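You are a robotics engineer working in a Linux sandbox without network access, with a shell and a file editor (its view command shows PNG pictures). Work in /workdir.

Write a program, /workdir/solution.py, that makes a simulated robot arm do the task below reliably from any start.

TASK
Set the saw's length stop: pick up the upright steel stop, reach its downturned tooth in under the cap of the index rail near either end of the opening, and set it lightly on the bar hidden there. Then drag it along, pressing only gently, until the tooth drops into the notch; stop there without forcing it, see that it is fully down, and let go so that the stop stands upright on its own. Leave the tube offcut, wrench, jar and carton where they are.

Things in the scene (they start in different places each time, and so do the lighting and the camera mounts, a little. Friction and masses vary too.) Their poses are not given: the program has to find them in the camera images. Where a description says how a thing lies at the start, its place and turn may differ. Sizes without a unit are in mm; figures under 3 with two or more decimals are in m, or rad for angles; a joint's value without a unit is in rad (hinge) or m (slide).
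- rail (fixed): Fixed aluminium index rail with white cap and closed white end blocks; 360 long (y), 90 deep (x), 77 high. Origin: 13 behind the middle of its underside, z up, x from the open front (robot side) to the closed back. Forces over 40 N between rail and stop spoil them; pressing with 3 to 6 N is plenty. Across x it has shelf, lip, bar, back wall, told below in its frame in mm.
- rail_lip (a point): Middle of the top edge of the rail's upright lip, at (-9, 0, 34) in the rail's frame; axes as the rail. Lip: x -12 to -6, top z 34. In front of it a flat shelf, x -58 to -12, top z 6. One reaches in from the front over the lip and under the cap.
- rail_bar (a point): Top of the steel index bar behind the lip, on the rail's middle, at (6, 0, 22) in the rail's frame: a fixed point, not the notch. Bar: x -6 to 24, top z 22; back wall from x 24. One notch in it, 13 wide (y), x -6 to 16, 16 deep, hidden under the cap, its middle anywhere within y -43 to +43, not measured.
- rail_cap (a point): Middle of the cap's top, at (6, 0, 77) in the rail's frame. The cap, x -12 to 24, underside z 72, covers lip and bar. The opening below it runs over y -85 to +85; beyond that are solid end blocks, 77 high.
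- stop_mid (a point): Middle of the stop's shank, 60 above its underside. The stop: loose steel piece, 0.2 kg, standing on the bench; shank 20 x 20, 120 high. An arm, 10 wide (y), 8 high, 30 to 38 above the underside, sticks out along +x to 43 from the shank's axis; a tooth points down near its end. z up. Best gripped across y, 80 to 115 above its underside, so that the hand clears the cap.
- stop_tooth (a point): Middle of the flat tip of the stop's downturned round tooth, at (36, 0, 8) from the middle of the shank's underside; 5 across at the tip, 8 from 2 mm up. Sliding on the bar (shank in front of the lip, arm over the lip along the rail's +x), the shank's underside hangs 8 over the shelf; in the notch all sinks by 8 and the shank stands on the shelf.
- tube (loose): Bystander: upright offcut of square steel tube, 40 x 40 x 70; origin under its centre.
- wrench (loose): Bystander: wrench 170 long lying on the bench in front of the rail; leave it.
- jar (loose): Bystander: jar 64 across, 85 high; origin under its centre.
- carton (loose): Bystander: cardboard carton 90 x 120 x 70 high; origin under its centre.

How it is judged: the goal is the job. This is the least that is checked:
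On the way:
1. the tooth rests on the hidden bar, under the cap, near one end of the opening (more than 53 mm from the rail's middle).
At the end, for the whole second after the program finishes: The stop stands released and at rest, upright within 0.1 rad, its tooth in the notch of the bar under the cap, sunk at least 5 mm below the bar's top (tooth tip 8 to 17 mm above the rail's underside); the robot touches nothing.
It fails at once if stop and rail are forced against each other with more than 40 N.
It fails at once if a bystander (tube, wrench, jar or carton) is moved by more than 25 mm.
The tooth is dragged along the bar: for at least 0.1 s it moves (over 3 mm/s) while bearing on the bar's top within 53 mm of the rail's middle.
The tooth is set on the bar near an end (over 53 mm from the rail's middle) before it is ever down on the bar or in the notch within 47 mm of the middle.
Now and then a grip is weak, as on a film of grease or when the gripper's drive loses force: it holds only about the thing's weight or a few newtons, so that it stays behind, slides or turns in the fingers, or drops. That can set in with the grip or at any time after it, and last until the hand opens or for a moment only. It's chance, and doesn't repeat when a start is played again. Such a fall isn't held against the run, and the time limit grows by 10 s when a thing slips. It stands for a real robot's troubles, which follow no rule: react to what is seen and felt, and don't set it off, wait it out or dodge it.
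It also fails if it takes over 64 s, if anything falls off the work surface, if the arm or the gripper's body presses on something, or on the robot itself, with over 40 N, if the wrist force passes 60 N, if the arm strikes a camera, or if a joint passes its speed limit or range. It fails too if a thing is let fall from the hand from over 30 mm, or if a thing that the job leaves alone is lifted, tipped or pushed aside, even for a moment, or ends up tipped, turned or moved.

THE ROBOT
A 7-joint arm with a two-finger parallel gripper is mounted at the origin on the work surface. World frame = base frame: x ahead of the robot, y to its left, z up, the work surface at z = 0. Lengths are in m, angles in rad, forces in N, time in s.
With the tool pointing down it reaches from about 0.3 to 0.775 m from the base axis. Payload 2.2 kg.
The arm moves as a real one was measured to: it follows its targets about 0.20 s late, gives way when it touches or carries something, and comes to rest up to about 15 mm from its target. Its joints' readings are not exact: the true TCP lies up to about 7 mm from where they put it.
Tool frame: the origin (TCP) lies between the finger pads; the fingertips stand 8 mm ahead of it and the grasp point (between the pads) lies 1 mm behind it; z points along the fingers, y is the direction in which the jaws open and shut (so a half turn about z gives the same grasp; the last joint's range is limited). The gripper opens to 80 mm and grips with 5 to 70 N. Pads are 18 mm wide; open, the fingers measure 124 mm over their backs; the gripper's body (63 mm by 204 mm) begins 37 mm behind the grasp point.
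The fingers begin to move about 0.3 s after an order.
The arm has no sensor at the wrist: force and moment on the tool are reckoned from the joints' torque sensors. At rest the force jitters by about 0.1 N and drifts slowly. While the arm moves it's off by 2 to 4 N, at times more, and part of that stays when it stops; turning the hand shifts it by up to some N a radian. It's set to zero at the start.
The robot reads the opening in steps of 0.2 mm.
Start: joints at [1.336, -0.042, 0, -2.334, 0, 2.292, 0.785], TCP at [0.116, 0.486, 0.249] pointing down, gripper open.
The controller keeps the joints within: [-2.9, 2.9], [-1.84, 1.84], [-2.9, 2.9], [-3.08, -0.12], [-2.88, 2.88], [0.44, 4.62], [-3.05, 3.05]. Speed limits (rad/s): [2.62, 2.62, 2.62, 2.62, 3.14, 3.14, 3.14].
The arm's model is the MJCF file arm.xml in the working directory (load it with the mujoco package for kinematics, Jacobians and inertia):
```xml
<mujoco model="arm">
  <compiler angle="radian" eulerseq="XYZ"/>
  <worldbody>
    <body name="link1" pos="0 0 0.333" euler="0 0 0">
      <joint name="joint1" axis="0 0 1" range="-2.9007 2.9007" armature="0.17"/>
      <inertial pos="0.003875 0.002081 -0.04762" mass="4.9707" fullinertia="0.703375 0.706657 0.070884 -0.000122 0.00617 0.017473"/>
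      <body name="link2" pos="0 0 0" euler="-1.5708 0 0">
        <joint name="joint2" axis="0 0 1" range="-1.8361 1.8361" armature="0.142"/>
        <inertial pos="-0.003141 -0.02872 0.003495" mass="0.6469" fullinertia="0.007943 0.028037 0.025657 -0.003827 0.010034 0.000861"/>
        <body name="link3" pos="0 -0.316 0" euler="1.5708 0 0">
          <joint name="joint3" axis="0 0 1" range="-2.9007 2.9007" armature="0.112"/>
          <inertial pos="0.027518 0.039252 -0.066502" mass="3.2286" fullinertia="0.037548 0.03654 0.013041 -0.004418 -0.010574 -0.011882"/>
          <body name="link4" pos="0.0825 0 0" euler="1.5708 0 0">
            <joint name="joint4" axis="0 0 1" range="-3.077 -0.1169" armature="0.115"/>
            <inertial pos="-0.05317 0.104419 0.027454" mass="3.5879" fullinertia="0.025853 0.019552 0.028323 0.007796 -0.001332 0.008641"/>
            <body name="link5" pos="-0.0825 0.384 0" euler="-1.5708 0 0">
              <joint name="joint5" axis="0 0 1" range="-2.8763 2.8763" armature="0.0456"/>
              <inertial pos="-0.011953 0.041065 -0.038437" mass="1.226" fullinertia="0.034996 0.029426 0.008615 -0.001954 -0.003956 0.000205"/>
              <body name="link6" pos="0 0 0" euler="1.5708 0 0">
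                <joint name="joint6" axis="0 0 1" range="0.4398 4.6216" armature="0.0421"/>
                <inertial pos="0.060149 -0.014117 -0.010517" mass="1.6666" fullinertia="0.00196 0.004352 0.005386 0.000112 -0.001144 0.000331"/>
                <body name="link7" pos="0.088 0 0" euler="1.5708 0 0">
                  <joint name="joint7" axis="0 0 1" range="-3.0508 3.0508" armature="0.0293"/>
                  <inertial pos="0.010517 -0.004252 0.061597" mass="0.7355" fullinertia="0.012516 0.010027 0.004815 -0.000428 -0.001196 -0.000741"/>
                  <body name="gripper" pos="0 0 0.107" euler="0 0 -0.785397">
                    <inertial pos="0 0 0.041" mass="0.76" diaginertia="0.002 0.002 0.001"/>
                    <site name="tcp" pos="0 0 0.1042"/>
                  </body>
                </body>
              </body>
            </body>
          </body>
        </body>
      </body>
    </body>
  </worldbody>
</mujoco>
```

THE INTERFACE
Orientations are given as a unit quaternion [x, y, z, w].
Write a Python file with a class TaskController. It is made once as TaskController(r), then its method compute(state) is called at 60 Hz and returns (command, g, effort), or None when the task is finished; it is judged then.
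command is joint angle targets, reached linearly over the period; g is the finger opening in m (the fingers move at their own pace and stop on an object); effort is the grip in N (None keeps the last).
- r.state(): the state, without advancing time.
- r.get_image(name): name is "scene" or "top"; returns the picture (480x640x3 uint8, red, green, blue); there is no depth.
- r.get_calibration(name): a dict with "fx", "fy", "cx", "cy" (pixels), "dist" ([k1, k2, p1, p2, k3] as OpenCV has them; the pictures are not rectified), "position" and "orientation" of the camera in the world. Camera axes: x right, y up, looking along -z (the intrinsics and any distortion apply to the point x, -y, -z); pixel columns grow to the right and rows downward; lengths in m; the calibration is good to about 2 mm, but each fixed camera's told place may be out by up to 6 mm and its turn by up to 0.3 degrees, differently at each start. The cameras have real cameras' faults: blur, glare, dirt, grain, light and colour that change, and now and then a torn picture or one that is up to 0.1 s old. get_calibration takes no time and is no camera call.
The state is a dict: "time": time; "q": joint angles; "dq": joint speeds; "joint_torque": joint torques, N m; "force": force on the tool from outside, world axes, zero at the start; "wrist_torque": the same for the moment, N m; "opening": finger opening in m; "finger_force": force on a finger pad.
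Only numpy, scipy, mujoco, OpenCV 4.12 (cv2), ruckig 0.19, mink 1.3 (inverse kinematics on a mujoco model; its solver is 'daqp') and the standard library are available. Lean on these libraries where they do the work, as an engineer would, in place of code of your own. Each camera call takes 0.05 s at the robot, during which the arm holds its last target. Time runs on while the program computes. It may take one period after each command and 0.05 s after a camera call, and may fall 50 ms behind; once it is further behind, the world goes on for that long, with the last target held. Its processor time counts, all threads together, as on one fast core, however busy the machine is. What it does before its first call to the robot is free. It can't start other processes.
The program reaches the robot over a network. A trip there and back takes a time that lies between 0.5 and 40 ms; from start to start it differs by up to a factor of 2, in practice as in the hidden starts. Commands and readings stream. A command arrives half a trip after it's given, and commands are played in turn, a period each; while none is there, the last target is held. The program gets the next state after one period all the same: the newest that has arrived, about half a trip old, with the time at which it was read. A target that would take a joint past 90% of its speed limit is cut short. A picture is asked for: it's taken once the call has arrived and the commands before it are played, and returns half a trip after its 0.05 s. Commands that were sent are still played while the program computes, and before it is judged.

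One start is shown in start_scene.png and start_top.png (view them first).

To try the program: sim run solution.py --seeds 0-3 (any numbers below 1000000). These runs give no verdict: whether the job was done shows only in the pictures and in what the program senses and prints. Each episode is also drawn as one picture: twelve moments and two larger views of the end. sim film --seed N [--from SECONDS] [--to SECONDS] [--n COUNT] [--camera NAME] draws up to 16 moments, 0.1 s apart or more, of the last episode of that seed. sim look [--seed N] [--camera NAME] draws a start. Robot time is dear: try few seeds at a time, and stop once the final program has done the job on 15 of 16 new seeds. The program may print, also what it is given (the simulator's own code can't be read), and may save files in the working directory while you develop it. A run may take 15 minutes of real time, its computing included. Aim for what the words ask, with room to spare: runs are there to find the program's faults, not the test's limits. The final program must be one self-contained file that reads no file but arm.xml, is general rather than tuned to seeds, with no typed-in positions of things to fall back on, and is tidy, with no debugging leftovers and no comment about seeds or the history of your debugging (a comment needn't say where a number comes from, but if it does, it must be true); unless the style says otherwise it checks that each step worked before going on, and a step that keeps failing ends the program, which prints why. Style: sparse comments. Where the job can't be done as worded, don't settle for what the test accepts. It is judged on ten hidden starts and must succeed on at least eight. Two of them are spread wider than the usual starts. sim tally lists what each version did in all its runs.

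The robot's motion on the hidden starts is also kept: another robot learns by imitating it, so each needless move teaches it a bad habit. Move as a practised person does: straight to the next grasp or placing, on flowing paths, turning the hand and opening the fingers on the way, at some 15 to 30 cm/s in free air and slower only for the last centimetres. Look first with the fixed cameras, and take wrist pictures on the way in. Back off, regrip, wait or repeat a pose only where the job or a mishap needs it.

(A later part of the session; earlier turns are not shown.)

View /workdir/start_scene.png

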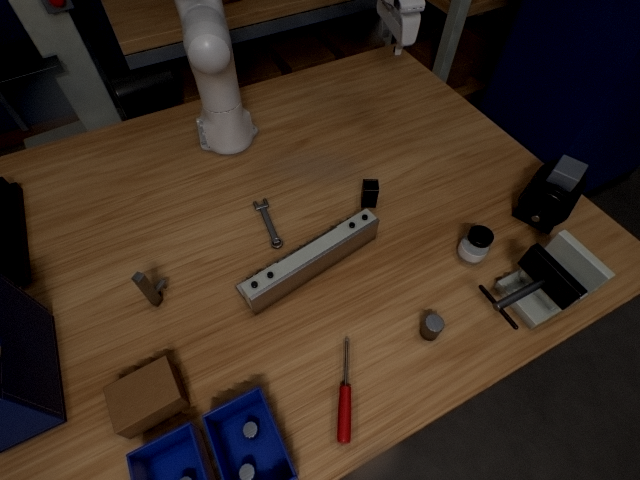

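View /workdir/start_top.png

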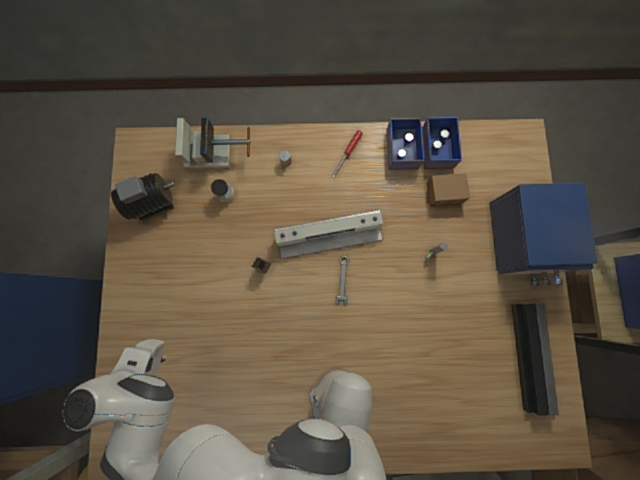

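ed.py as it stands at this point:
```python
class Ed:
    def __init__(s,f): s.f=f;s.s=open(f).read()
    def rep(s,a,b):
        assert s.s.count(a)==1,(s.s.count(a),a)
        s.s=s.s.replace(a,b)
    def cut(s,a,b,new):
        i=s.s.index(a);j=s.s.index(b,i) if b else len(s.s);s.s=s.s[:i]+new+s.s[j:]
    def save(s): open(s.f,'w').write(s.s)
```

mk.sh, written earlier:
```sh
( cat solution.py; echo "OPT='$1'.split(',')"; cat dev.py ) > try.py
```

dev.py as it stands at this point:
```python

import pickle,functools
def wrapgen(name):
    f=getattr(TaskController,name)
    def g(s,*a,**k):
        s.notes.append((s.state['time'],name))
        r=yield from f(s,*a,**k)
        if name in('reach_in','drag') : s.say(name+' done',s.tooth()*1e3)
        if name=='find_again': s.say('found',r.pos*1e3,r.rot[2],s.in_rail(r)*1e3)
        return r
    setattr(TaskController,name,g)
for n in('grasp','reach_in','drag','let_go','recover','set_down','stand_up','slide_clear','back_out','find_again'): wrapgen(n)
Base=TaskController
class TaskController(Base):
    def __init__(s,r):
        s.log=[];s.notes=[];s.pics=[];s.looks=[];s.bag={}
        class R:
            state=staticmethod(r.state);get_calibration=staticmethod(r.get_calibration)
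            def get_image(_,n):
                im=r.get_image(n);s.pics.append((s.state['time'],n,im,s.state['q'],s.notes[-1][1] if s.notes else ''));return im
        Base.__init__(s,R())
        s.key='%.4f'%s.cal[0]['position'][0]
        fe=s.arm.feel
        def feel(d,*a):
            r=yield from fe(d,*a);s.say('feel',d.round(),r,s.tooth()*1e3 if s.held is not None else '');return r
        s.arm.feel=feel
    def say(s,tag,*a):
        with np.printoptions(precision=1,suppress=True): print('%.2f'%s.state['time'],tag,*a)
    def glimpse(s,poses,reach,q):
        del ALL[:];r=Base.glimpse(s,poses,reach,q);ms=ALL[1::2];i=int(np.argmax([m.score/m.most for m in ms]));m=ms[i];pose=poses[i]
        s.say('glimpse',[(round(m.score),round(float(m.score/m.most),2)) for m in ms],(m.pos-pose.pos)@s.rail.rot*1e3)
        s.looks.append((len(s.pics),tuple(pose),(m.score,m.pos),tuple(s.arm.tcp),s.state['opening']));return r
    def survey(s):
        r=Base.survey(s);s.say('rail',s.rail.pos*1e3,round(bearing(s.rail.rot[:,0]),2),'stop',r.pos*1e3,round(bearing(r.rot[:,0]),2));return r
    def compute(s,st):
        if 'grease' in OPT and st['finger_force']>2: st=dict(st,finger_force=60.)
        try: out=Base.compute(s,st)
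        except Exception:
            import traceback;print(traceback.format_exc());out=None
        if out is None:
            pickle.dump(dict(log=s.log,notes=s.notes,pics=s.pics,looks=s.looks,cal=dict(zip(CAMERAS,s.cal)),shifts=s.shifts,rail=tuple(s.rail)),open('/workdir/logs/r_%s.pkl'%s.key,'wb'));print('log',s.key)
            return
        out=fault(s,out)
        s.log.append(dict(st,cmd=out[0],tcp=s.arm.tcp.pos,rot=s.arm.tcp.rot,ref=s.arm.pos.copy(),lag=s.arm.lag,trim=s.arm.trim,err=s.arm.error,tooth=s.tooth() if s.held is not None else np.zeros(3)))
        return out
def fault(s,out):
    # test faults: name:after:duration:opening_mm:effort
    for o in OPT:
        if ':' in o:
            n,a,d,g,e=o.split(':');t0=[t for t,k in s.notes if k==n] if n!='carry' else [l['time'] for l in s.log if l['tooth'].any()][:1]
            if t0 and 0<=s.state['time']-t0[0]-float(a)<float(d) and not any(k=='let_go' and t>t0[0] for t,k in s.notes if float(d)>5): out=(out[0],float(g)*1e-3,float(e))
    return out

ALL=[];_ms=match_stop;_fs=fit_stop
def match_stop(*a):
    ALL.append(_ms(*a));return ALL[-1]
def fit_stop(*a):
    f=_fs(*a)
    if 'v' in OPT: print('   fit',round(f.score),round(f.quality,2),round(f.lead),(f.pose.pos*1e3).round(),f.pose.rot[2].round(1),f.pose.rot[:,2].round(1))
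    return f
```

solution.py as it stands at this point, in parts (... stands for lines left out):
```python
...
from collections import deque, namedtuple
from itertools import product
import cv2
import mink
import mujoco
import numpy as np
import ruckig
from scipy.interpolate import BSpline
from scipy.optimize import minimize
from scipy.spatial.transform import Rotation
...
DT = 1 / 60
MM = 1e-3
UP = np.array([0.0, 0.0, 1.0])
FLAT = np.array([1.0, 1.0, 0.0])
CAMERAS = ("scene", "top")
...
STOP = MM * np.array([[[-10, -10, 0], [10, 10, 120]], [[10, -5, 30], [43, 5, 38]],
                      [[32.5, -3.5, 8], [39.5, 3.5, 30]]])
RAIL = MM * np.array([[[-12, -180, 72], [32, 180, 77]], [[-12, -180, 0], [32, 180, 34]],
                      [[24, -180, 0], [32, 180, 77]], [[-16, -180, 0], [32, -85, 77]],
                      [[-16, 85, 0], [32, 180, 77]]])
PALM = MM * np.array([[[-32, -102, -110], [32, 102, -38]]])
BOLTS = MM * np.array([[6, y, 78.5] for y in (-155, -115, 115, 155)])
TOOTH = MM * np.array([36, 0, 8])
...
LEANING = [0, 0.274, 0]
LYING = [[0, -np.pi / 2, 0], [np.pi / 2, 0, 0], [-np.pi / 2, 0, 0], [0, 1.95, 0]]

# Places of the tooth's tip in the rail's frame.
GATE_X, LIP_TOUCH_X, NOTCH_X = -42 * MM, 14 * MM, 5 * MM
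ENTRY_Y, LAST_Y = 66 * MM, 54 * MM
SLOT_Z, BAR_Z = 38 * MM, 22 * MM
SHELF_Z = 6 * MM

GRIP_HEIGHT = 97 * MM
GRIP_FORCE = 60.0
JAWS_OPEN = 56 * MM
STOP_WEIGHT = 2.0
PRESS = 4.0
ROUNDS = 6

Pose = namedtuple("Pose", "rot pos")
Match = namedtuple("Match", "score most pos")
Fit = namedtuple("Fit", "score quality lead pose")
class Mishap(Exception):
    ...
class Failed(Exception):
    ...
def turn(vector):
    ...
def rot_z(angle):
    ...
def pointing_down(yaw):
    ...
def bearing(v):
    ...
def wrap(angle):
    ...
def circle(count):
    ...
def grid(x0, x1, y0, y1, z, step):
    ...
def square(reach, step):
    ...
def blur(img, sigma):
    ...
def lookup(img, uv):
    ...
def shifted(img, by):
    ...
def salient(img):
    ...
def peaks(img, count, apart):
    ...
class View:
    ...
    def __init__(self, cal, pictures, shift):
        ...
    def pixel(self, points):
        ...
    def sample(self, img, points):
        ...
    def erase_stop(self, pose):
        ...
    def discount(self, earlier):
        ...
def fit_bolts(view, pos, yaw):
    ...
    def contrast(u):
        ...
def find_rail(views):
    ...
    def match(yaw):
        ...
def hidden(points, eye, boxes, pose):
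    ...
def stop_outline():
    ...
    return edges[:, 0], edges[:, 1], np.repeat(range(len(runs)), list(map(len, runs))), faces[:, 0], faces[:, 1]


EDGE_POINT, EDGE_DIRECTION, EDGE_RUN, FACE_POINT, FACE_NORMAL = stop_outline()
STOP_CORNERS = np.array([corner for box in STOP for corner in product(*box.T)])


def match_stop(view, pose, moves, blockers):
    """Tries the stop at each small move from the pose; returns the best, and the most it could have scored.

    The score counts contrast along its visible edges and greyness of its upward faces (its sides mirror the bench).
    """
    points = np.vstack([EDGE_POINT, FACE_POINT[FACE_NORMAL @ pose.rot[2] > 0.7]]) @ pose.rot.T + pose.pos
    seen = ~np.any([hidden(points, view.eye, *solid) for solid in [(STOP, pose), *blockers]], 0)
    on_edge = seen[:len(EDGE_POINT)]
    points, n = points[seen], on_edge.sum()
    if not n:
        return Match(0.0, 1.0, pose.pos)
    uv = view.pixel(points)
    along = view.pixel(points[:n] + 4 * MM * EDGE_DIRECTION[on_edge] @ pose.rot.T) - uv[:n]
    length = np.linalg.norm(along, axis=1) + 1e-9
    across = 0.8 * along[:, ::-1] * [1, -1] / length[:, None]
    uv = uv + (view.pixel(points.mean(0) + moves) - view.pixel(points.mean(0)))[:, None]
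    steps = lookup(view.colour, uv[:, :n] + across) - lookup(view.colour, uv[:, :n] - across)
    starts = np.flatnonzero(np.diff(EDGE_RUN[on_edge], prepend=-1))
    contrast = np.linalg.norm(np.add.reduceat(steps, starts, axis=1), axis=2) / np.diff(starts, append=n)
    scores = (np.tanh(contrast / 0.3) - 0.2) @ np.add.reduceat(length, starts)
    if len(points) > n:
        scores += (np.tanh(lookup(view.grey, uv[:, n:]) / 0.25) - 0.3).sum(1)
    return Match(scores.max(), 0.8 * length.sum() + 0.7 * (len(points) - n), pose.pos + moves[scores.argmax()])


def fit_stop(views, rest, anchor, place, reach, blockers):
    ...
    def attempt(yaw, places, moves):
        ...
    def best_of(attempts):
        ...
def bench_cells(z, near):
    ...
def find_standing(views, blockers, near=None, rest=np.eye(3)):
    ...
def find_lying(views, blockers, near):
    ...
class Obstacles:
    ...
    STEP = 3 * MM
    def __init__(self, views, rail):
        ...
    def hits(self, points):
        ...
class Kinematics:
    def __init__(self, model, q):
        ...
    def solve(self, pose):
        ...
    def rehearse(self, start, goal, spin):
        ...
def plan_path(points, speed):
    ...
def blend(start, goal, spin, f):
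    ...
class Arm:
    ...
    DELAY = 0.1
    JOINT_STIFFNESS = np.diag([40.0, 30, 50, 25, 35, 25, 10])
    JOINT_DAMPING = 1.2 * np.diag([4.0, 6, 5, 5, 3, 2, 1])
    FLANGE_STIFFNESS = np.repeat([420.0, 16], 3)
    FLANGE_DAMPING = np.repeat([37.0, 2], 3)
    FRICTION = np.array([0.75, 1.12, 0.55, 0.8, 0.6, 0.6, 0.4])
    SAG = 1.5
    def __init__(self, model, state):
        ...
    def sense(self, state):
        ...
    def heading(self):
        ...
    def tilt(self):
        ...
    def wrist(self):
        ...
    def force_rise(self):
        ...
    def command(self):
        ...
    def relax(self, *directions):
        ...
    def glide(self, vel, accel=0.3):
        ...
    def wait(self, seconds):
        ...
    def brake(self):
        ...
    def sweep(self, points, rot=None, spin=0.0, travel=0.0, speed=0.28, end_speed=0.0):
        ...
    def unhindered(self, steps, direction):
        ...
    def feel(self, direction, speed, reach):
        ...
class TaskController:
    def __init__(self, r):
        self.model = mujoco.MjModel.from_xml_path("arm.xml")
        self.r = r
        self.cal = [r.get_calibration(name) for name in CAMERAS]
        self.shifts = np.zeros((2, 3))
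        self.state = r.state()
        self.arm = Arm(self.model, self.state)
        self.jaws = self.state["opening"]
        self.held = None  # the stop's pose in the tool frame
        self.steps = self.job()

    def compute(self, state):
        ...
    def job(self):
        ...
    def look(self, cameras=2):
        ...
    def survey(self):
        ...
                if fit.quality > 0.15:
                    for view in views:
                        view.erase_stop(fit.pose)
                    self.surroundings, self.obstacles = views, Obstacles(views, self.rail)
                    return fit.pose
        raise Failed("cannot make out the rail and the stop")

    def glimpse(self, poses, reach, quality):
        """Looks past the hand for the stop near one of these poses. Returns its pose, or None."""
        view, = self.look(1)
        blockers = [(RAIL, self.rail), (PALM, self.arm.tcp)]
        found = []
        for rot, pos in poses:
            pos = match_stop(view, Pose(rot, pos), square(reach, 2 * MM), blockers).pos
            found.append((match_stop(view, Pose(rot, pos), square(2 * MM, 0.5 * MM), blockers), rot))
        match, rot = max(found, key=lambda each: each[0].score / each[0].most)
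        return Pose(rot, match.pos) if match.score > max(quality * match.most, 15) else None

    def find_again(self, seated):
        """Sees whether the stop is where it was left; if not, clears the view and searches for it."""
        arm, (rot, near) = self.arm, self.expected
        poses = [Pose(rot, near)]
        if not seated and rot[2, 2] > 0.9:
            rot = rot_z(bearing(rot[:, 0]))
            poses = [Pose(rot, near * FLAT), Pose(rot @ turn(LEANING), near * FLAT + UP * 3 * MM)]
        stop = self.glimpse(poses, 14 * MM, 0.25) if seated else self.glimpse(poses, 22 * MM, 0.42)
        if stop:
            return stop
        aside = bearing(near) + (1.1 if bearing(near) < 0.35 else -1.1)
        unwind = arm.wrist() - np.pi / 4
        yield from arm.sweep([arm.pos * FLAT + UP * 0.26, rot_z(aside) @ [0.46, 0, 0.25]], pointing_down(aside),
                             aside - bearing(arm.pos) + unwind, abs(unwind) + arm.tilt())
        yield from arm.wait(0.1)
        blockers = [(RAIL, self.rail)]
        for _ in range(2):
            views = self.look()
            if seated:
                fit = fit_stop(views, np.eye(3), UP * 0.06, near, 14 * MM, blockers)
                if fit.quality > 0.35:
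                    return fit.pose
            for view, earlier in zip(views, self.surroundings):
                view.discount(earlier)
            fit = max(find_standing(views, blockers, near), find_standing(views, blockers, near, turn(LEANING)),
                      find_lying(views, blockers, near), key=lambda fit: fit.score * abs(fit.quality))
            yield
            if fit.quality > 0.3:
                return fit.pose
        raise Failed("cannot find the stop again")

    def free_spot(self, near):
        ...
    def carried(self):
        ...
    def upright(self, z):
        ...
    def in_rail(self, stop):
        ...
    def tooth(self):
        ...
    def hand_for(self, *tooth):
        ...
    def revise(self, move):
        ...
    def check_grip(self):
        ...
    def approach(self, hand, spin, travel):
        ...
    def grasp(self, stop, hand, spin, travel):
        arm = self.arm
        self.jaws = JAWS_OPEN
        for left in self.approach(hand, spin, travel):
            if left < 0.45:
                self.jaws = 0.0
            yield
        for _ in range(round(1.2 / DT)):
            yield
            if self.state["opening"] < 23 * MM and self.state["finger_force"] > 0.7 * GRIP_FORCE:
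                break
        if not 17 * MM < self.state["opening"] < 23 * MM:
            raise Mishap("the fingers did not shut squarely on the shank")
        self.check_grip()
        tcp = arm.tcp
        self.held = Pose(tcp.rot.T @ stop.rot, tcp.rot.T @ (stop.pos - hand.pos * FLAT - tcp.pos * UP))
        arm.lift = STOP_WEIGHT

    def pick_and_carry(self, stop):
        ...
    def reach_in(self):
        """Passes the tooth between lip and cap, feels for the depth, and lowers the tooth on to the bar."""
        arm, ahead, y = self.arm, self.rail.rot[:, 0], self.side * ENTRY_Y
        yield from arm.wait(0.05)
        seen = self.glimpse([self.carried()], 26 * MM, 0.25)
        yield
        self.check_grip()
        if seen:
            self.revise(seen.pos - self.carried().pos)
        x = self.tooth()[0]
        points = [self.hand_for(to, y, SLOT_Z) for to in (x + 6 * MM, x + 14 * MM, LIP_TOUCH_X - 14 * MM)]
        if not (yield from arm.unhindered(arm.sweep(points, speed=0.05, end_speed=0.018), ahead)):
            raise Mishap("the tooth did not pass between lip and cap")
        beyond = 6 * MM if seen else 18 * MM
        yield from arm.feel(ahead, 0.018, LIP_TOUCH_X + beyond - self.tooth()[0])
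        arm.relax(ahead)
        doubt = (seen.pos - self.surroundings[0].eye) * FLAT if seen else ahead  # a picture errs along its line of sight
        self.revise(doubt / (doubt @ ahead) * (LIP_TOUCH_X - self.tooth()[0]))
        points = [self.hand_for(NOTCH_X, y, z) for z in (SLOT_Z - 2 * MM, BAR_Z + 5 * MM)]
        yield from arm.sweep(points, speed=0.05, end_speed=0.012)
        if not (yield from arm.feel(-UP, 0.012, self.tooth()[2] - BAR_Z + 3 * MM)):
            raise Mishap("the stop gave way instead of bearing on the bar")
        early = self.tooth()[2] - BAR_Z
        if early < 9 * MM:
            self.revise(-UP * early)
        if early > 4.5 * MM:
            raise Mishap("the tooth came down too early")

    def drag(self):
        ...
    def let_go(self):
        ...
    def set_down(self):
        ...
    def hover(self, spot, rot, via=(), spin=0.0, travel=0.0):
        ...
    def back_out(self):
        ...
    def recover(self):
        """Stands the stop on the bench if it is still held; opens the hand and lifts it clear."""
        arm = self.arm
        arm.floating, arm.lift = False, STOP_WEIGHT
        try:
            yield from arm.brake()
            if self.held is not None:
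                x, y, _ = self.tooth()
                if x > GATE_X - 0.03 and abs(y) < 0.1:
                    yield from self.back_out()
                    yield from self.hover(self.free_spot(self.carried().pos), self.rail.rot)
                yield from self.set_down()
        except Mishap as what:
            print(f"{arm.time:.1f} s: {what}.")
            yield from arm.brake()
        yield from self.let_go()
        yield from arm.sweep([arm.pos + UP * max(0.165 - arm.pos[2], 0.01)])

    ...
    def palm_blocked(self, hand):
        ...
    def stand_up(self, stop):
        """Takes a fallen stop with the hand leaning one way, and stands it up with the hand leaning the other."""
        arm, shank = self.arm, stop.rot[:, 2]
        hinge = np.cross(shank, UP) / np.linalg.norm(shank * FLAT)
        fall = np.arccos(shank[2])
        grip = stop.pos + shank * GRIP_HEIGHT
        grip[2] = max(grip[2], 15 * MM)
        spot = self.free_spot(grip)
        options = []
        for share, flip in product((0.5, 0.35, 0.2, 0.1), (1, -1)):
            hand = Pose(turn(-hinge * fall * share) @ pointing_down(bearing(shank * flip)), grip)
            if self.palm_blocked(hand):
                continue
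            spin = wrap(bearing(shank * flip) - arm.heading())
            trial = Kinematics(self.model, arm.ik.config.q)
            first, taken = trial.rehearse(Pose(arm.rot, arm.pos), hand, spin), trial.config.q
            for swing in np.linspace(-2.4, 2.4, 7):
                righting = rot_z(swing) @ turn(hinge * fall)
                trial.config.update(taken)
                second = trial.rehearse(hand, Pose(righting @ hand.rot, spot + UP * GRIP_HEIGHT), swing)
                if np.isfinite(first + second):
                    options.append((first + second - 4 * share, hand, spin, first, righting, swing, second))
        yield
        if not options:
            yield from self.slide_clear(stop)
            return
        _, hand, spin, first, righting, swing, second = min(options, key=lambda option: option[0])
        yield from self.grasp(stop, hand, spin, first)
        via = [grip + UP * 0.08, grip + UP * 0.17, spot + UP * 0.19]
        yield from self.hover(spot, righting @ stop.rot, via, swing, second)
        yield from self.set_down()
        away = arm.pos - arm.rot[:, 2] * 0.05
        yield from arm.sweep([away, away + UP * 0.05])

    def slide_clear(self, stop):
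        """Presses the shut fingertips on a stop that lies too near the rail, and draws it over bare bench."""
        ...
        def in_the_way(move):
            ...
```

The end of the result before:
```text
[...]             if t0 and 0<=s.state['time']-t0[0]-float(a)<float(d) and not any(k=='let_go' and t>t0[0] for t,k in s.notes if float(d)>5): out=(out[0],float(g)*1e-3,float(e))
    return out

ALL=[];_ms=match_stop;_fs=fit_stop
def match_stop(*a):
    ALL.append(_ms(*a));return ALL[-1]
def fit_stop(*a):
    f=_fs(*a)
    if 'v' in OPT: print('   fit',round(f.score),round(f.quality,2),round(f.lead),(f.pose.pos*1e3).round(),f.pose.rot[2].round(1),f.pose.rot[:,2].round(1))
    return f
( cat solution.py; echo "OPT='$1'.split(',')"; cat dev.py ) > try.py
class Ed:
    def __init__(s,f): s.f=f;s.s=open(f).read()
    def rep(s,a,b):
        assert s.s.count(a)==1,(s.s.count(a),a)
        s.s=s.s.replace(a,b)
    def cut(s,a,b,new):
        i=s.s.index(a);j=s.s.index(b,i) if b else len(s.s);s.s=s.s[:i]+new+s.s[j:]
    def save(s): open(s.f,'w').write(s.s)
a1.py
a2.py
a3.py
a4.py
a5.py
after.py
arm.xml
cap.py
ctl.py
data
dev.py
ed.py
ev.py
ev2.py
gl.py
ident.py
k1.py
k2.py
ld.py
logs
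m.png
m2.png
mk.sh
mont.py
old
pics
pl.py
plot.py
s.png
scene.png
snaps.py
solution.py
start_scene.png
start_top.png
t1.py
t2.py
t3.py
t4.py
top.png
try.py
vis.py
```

```bash
cd /workdir && cat -n solution.py | sed -n 899,950p; cat ev2.py; sim tally | tail -30
```

```text
   899	
   900	    def slide_clear(self, stop):
   901	        """Presses the shut fingertips on a stop that lies too near the rail, and draws it over bare bench."""
   902	        arm, back, shank = self.arm, -self.rail.rot[:, 0], stop.rot[:, 2]
   903	        rot = pointing_down(bearing(-back))
   904	        hands = [Pose(rot, stop.pos + shank * along + UP * 18 * MM) for along in (0.068, 0.085, 0.052, 0.012)]
   905	        hands = [hand for hand in hands if not self.palm_blocked(hand)]
   906	        short = 0.14 - (stop.pos + shank * GRIP_HEIGHT - self.rail.pos) @ back
   907	        body = (EDGE_POINT[::3] @ stop.rot.T + stop.pos) * FLAT + UP * 4 * MM
   908	
   909	        def in_the_way(move):
   910	            swept = (body + np.linspace(0, 1.15, 10)[:, None, None] * move).reshape(-1, 3)
   911	            return self.obstacles.hits(swept[(swept - self.rail.pos) @ back > 0.07])
   912	
   913	        moves = [rot_z(angle) @ back * short / np.cos(angle) for angle in (0, 0.35, -0.35, 0.7, -0.7, 1.0, -1.0)]
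   914	        move = min(moves, key=in_the_way)
   915	        if short < 0.01 or not hands or abs(shank[2]) > 0.1 or in_the_way(move) > 2:
   916	            raise Failed("the stop has fallen where the hand cannot take it")
   917	        spin = wrap(bearing(-back) - arm.heading())
   918	        self.jaws = 0.0
   919	        yield from self.approach(Pose(rot, hands[0].pos + UP * 16 * MM), spin, abs(spin))
   920	        if (yield from arm.feel(-UP, 0.02, 24 * MM)):
   921	            arm.lift = -5.0
   922	            yield from arm.sweep([arm.pos + move], speed=0.08)
   923	            arm.lift = 0.0
   924	            self.expected = Pose(stop.rot, stop.pos + move)
   925	        yield from arm.sweep([arm.pos + UP * 0.08])
from ev import *
C=cases();A=[];b=[]
def rows(th,rho,gp,rp):
    R=rot_z(rho);S_=rot_z(th);Rg=rot_z(bearing(gp));Rr=rot_z(bearing(rp))
    return (R[:,0]@Rr-S_[:,0]@Rg)[:2],(R[:,1]@Rr)[:2],(S_[:,1]@Rg)[:2]
X=[];Y=[]
for c in C:
    if c['first']:
        x,y1,y2=rows(c['th'],bearing(c['rail'].rot[:,0]),c['gp'],c['pose'].pos);X.append((x,c['true'][0]));Y.append((y1,y2,c['true'][1]))
for f in glob.glob('old/r_*'):
    D=pickle.load(open(f,'rb'));V=D['vars'];L=D['log'];tl=[t for t,n in D['notes'] if n=='lip'][0];l=[l for l in L if l['time']>=tl][0];g=[l for l in L if l['tooth'].any()][0]
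    th=bearing((g['rot']@V['held_rot'])[:,0]);X.append((rows(th,bearing(V['rail_rot'][:,0]),g['tcp'],l['tcp'])[0],14-l['tooth'][0]*1e3))
for r in(None,0,.5,1):
    A=np.array([x for x,_ in X]+([] if r is None else [a-r*b for a,b,_ in Y]));b=np.array([y for _,y in X]+([] if r is None else [y for *_,y in Y]))
    x=np.linalg.lstsq(A,b,rcond=None)[0];e=b-A@x;print(r,len(b),x,np.sqrt(np.diag(np.linalg.inv(A.T@A)))*e.std(),np.sqrt((b**2).mean()).round(1),e.std().round(1))

def air_points(d):
    P=[]
    for lo,hi in STOP:
        lo=lo-d;hi=hi+d
        for a in range(3):
            for s1,s2 in product((0,1),repeat=2):
                for t in np.arange(lo[a]+.001,hi[a],.004):
                    p=np.zeros(3);p[a]=t;p[(a+1)%3]=(lo,hi)[s1][(a+1)%3];p[(a+2)%3]=(lo,hi)[s2][(a+2)%3];P.append(p)
    return np.array(P)
def score(c,w_air,w_in,d,disc):
    view=c['v'];pose=c['pose'];bl=[(RAIL,c['rail']),(PALM,c['tcp'])];moves=square(.026,.001)
    grey=view.grey*(1-np.tanh(np.maximum(c['v0'].grey,0)/.15)) if disc else view.grey
    import re
    tot=c.setdefault('base',None)
    if tot is None:
        src=open('solution.py').read();src=src[src.index('def match_stop'):src.index('def fit_stop')];src=re.sub(r'    return Match\(scores.*','    return scores',src);ns=dict(vars(S));exec(src,ns);tot=c['base']=ns['match_stop'](view,pose,moves,bl)
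    P=air_points(d*MM)@pose.rot.T+pose.pos;far=P+(P-view.eye)*.3
    big=STOP+np.array([-1,1])[:,None]*(d-1)*MM
    ok=~hidden(far,view.eye,big,pose)
    for b in bl: ok&=~hidden(P,view.eye,*b)
    P=P[ok];P=P[(P-pose.pos)[:,2]<.06];uv=view.pixel(P)+(view.pixel(P.mean(0)+moves)-view.pixel(P.mean(0)))[:,None]
    s=tot-w_air*np.tanh(np.maximum(lookup(grey,uv),0)/.25).sum(1)
    x,y1,y2=rows(c['th'],bearing(c['rail'].rot[:,0]),c['gp'],c['pose'].pos) if c['first'] else rows(0,0,c['pose'].pos,c['pose'].pos)
    k=np.array([-5.3,1.8]);s=s-w_in*(((moves@c['rail'].rot)[:,:2]*1e3-[x@k,(y1-.5*y2)@k])**2).sum(1)
    return (moves[s.argmax()]@c['rail'].rot)[:2]*1e3-c['true']
for a in[(0,l,3,1) for l in(0,.02,.04,.07,.1)]+[(2,l,3,1) for l in(.02,.04,.07)]:
    e=np.array([score(c,*a) for c in C]);print(a,e[:,0].round(),'mean',e.mean(0),'sd',e.std(0))
versions 1-10: 71 runs
version 11, try.py: 3 runs, on seeds 14-15,17; peak wrist force 8 N, highest fall 84 mm, largest shift of a thing to be left alone 0 mm
version 12, try.py: 2 runs, on seeds 18-19; peak wrist force 7 N, highest fall 0 mm, largest shift of a thing to be left alone 0 mm
version 13, try.py: 2 runs, on seeds 20-21; peak wrist force 11 N, highest fall 4 mm, largest shift of a thing to be left alone 18 mm
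version 14, try.py: 2 runs, on seeds 18-19; peak wrist force 4 N, highest fall 0 mm, largest shift of a thing to be left alone 0 mm
version 15, try.py: 2 runs, on seeds 20-21; peak wrist force 4 N, highest fall 0 mm, largest shift of a thing to be left alone 0 mm
version 16, try.py: 1 runs, on seeds 22; peak wrist force 5 N, highest fall 1 mm, largest shift of a thing to be left alone 0 mm
version 17, try.py: 1 runs, on seeds 23; peak wrist force 5 N, highest fall 0 mm, largest shift of a thing to be left alone 0 mm
version 18, try.py: 1 runs, on seeds 24; peak wrist force 4 N, highest fall 0 mm, largest shift of a thing to be left alone 0 mm
version 19, try.py: 1 runs, on seeds 25; peak wrist force 4 N, highest fall 14 mm, largest shift of a thing to be left alone 0 mm
version 20, try.py: 1 runs, on seeds 26; peak wrist force 4 N, highest fall 8 mm, largest shift of a thing to be left alone 3 mm
version 21, try.py: 1 runs, on seeds 27; peak wrist force 4 N, highest fall 18 mm, largest shift of a thing to be left alone 0 mm
version 22, try.py: 16 runs, on seeds 28-43; peak wrist force 5 N, highest fall 0 mm, largest shift of a thing to be left alone 0 mm
The program as it stands hasn't run.
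```

```bash
cd /workdir && cp solution.py old/solution_v22.py && cat > e9.py <<'EOF'
from ed import Ed
e=Ed('solution.py')
e.rep('''GRIP_HEIGHT = 97 * MM
''','''# Mean offset (outward, leftward) of the hand from where the joint readings put it, measured over many grasps.
HAND_OFFSET = MM * np.array([-5.3, 1.8, 0])

GRIP_HEIGHT = 97 * MM
''')
e.rep('''        self.model = mujoco.MjModel.from_xml_path("arm.xml")
''','''        self.model = mujoco.MjModel.from_xml_path("arm.xml")
        self.model.body("link2").pos += HAND_OFFSET
''')
e.rep('def match_stop(view, pose, moves, blockers):','def match_stop(view, pose, moves, blockers, pull=0.0):')
e.rep('''    The score counts contrast along its visible edges and greyness of its upward faces (its sides mirror the bench).
''','''    The score counts contrast along its visible edges and greyness of its upward faces (its sides mirror the bench).
    A move costs pull for each square millimetre.
''')
e.rep('''    return Match(scores.max(), 0.8''','''    scores -= pull * np.sum((moves / MM) ** 2, 1)
    return Match(scores.max(), 0.8''')
e.rep('''            pos = match_stop(view, Pose(rot, pos), square(reach, 2 * MM), blockers).pos
''','''            pos = match_stop(view, Pose(rot, pos), square(reach, 2 * MM), blockers, pull).pos
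''')
e.rep('def glimpse(self, poses, reach, quality):','def glimpse(self, poses, reach, pull, quality):')
e.rep('stop = self.glimpse(poses, 14 * MM, 0.25) if seated else self.glimpse(poses, 22 * MM, 0.42)',
      'stop = self.glimpse(poses, 14 * MM, 0.03, 0.22) if seated else self.glimpse(poses, 22 * MM, 0.03, 0.42)')
e.rep('self.glimpse([self.carried()], 26 * MM, 0.25)','self.glimpse([self.carried()], 26 * MM, 0.07, 0.25)')
e.rep('''        tcp = arm.tcp
        self.held = Pose(tcp.rot.T @ stop.rot, tcp.rot.T @ (stop.pos - hand.pos * FLAT - tcp.pos * UP))
''','''        self.held = Pose(hand.rot.T @ stop.rot, hand.rot.T @ (stop.pos - hand.pos * FLAT - arm.tcp.pos * UP))
''')
e.rep('''        doubt = (seen.pos - self.surroundings[0].eye) * FLAT if seen else ahead  # a picture errs along its line of sight
''','''        # A picture errs along its line of sight.
        doubt = (seen.pos - self.surroundings[0].eye) * FLAT if seen else ahead
''')
e.rep('''                yield from self.set_down()
        except Mishap as what:
            print(f"{arm.time:.1f} s: {what}.")
            yield from arm.brake()
        yield from self.let_go()
''','''                yield from self.set_down()
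        except Mishap as what:
            print(f"{arm.time:.1f} s: {what}.")
            yield from arm.brake()
        if self.jaws < JAWS_OPEN:
            yield from self.let_go()
''')
e.save()
e=Ed('dev.py')
e.rep('def glimpse(s,poses,reach,q):','def glimpse(s,poses,reach,pull,q):')
e.rep('Base.glimpse(s,poses,reach,q)','Base.glimpse(s,poses,reach,pull,q)')
e.save()
EOF
python3 e9.py && awk 'length>120{print FILENAME": "FNR}' solution.py; python3 -m pyflakes solution.py 2>&1 | head; sh mk.sh '' && sim run try.py --seeds 44-47 | grep -v -e drawn
```

```text
seed 44: ran (17.09 s, 0.23 s of it while the program computed)
  peaks (forces smoothed over 0.04 s; joint_speed as a share of its limit): {'wrist_N': 4.02, 'joint_speed': 0.56}
  printed:
    0.00 rail [632.4  31.1   0. ] 0.17 stop [481.1 140.9   0. ] 2.55
    5.79 glimpse [(55, 0.46)] [5.8 1.  0. ]
    7.81 feel [1. 0. 0.] True [10.3 65.2 36.9]
    9.04 feel [-0. -0. -1.] True [ 6.6 66.5 23.6]
    9.04 reach_in done [ 6.6 66.5 22. ]
    14.12 feel [-0. -0. -1.] True [  4.4 -31.2  13.5]
    14.12 drag done [  4.4 -31.2  13.5]
    15.61 glimpse [(38, 0.41)] [-1.   0.2  0. ]
    15.61 found [605.6  -5.    6. ] [0. 0. 1.] [  3.4 -31.   14. ]
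    The stop stands in the notch.
    log 0.9993
seed 45: ran (16.41 s, 0.25 s of it while the program computed)
  peaks (forces smoothed over 0.04 s; joint_speed as a share of its limit): {'wrist_N': 3.32, 'joint_speed': 0.55}
  printed:
    0.00 rail [ 568.6 -115.9    0. ] 0.11 stop [466.  232.5   0. ] -2.57
    6.71 glimpse [(84, 0.76)] [-7.2 -1.7  0. ]
    8.67 feel [1. 0. 0.] True [ 7.1 66.3 37.3]
    9.77 feel [-0. -0. -1.] True [ 5.8 65.6 22.9]
    9.77 reach_in done [ 5.8 65.6 22. ]
    13.45 feel [-0. -0. -1.] True [ 4.1 -0.3 13.5]
    13.45 drag done [ 4.1 -0.3 13.5]
    14.93 glimpse [(69, 0.75)] [-2.8  1.8  0. ]
    14.93 found [ 533.9 -118.2    6. ] [0. 0. 1.] [ 1.3  1.5 14. ]
    The stop stands in the notch.
    log 0.9774
seed 46: ran (13.87 s, 0.25 s of it while the program computed)
  peaks (forces smoothed over 0.04 s; joint_speed as a share of its limit): {'wrist_N': 4.81, 'joint_speed': 0.28}
  printed:
    0.00 rail [584.5 -47.8   0. ] 0.04 stop [328.8 293.2   0. ] -0.24
    5.29 glimpse [(72, 0.63)] [-6.  -0.2  0. ]
    7.53 feel [1. 0. 0.] True [ 8.9 65.9 36.4]
    8.72 feel [-0. -0. -1.] True [ 6.3 66.2 22.4]
    8.72 reach_in done [ 6.3 66.2 22. ]
    10.91 feel [-0. -0. -1.] True [ 4.1 32.  14.4]
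    10.91 drag done [ 4.1 32.  14.4]
    12.39 glimpse [(78, 0.83)] [-2.8  3.6  0. ]
    12.39 found [548.2 -13.7   6. ] [0. 0. 1.] [ 1.2 35.6 14. ]
    The stop stands in the notch.
    log 0.9702
seed 47: ran (18.89 s, 0.3 s of it while the program computed)
  peaks (forces smoothed over 0.04 s; joint_speed as a share of its limit): {'wrist_N': 3.21, 'joint_speed': 0.55}
  printed:
    0.00 rail [663.6  35.6   0. ] -0.14 stop [ 480.  -162.2    0. ] 3.02
    7.31 glimpse [(78, 0.71)] [1.1 3.2 0. ]
    9.31 feel [ 1. -0.  0.] True [ 10.4 -65.4  37.4]
    10.49 feel [-0. -0. -1.] True [  6.2 -66.6  23.7]
    10.49 reach_in done [  6.2 -66.6  22. ]
    15.93 feel [-0. -0. -1.] True [ 4.  38.7 13.6]
    15.93 drag done [ 4.  38.7 13.6]
    17.41 glimpse [(51, 0.55)] [-0.8  1.9  0. ]
    17.41 found [636.6  80.2   6. ] [0. 0. 1.] [ 3.3 40.6 14. ]
    The stop stands in the notch.
    log 0.9625
4 run
```

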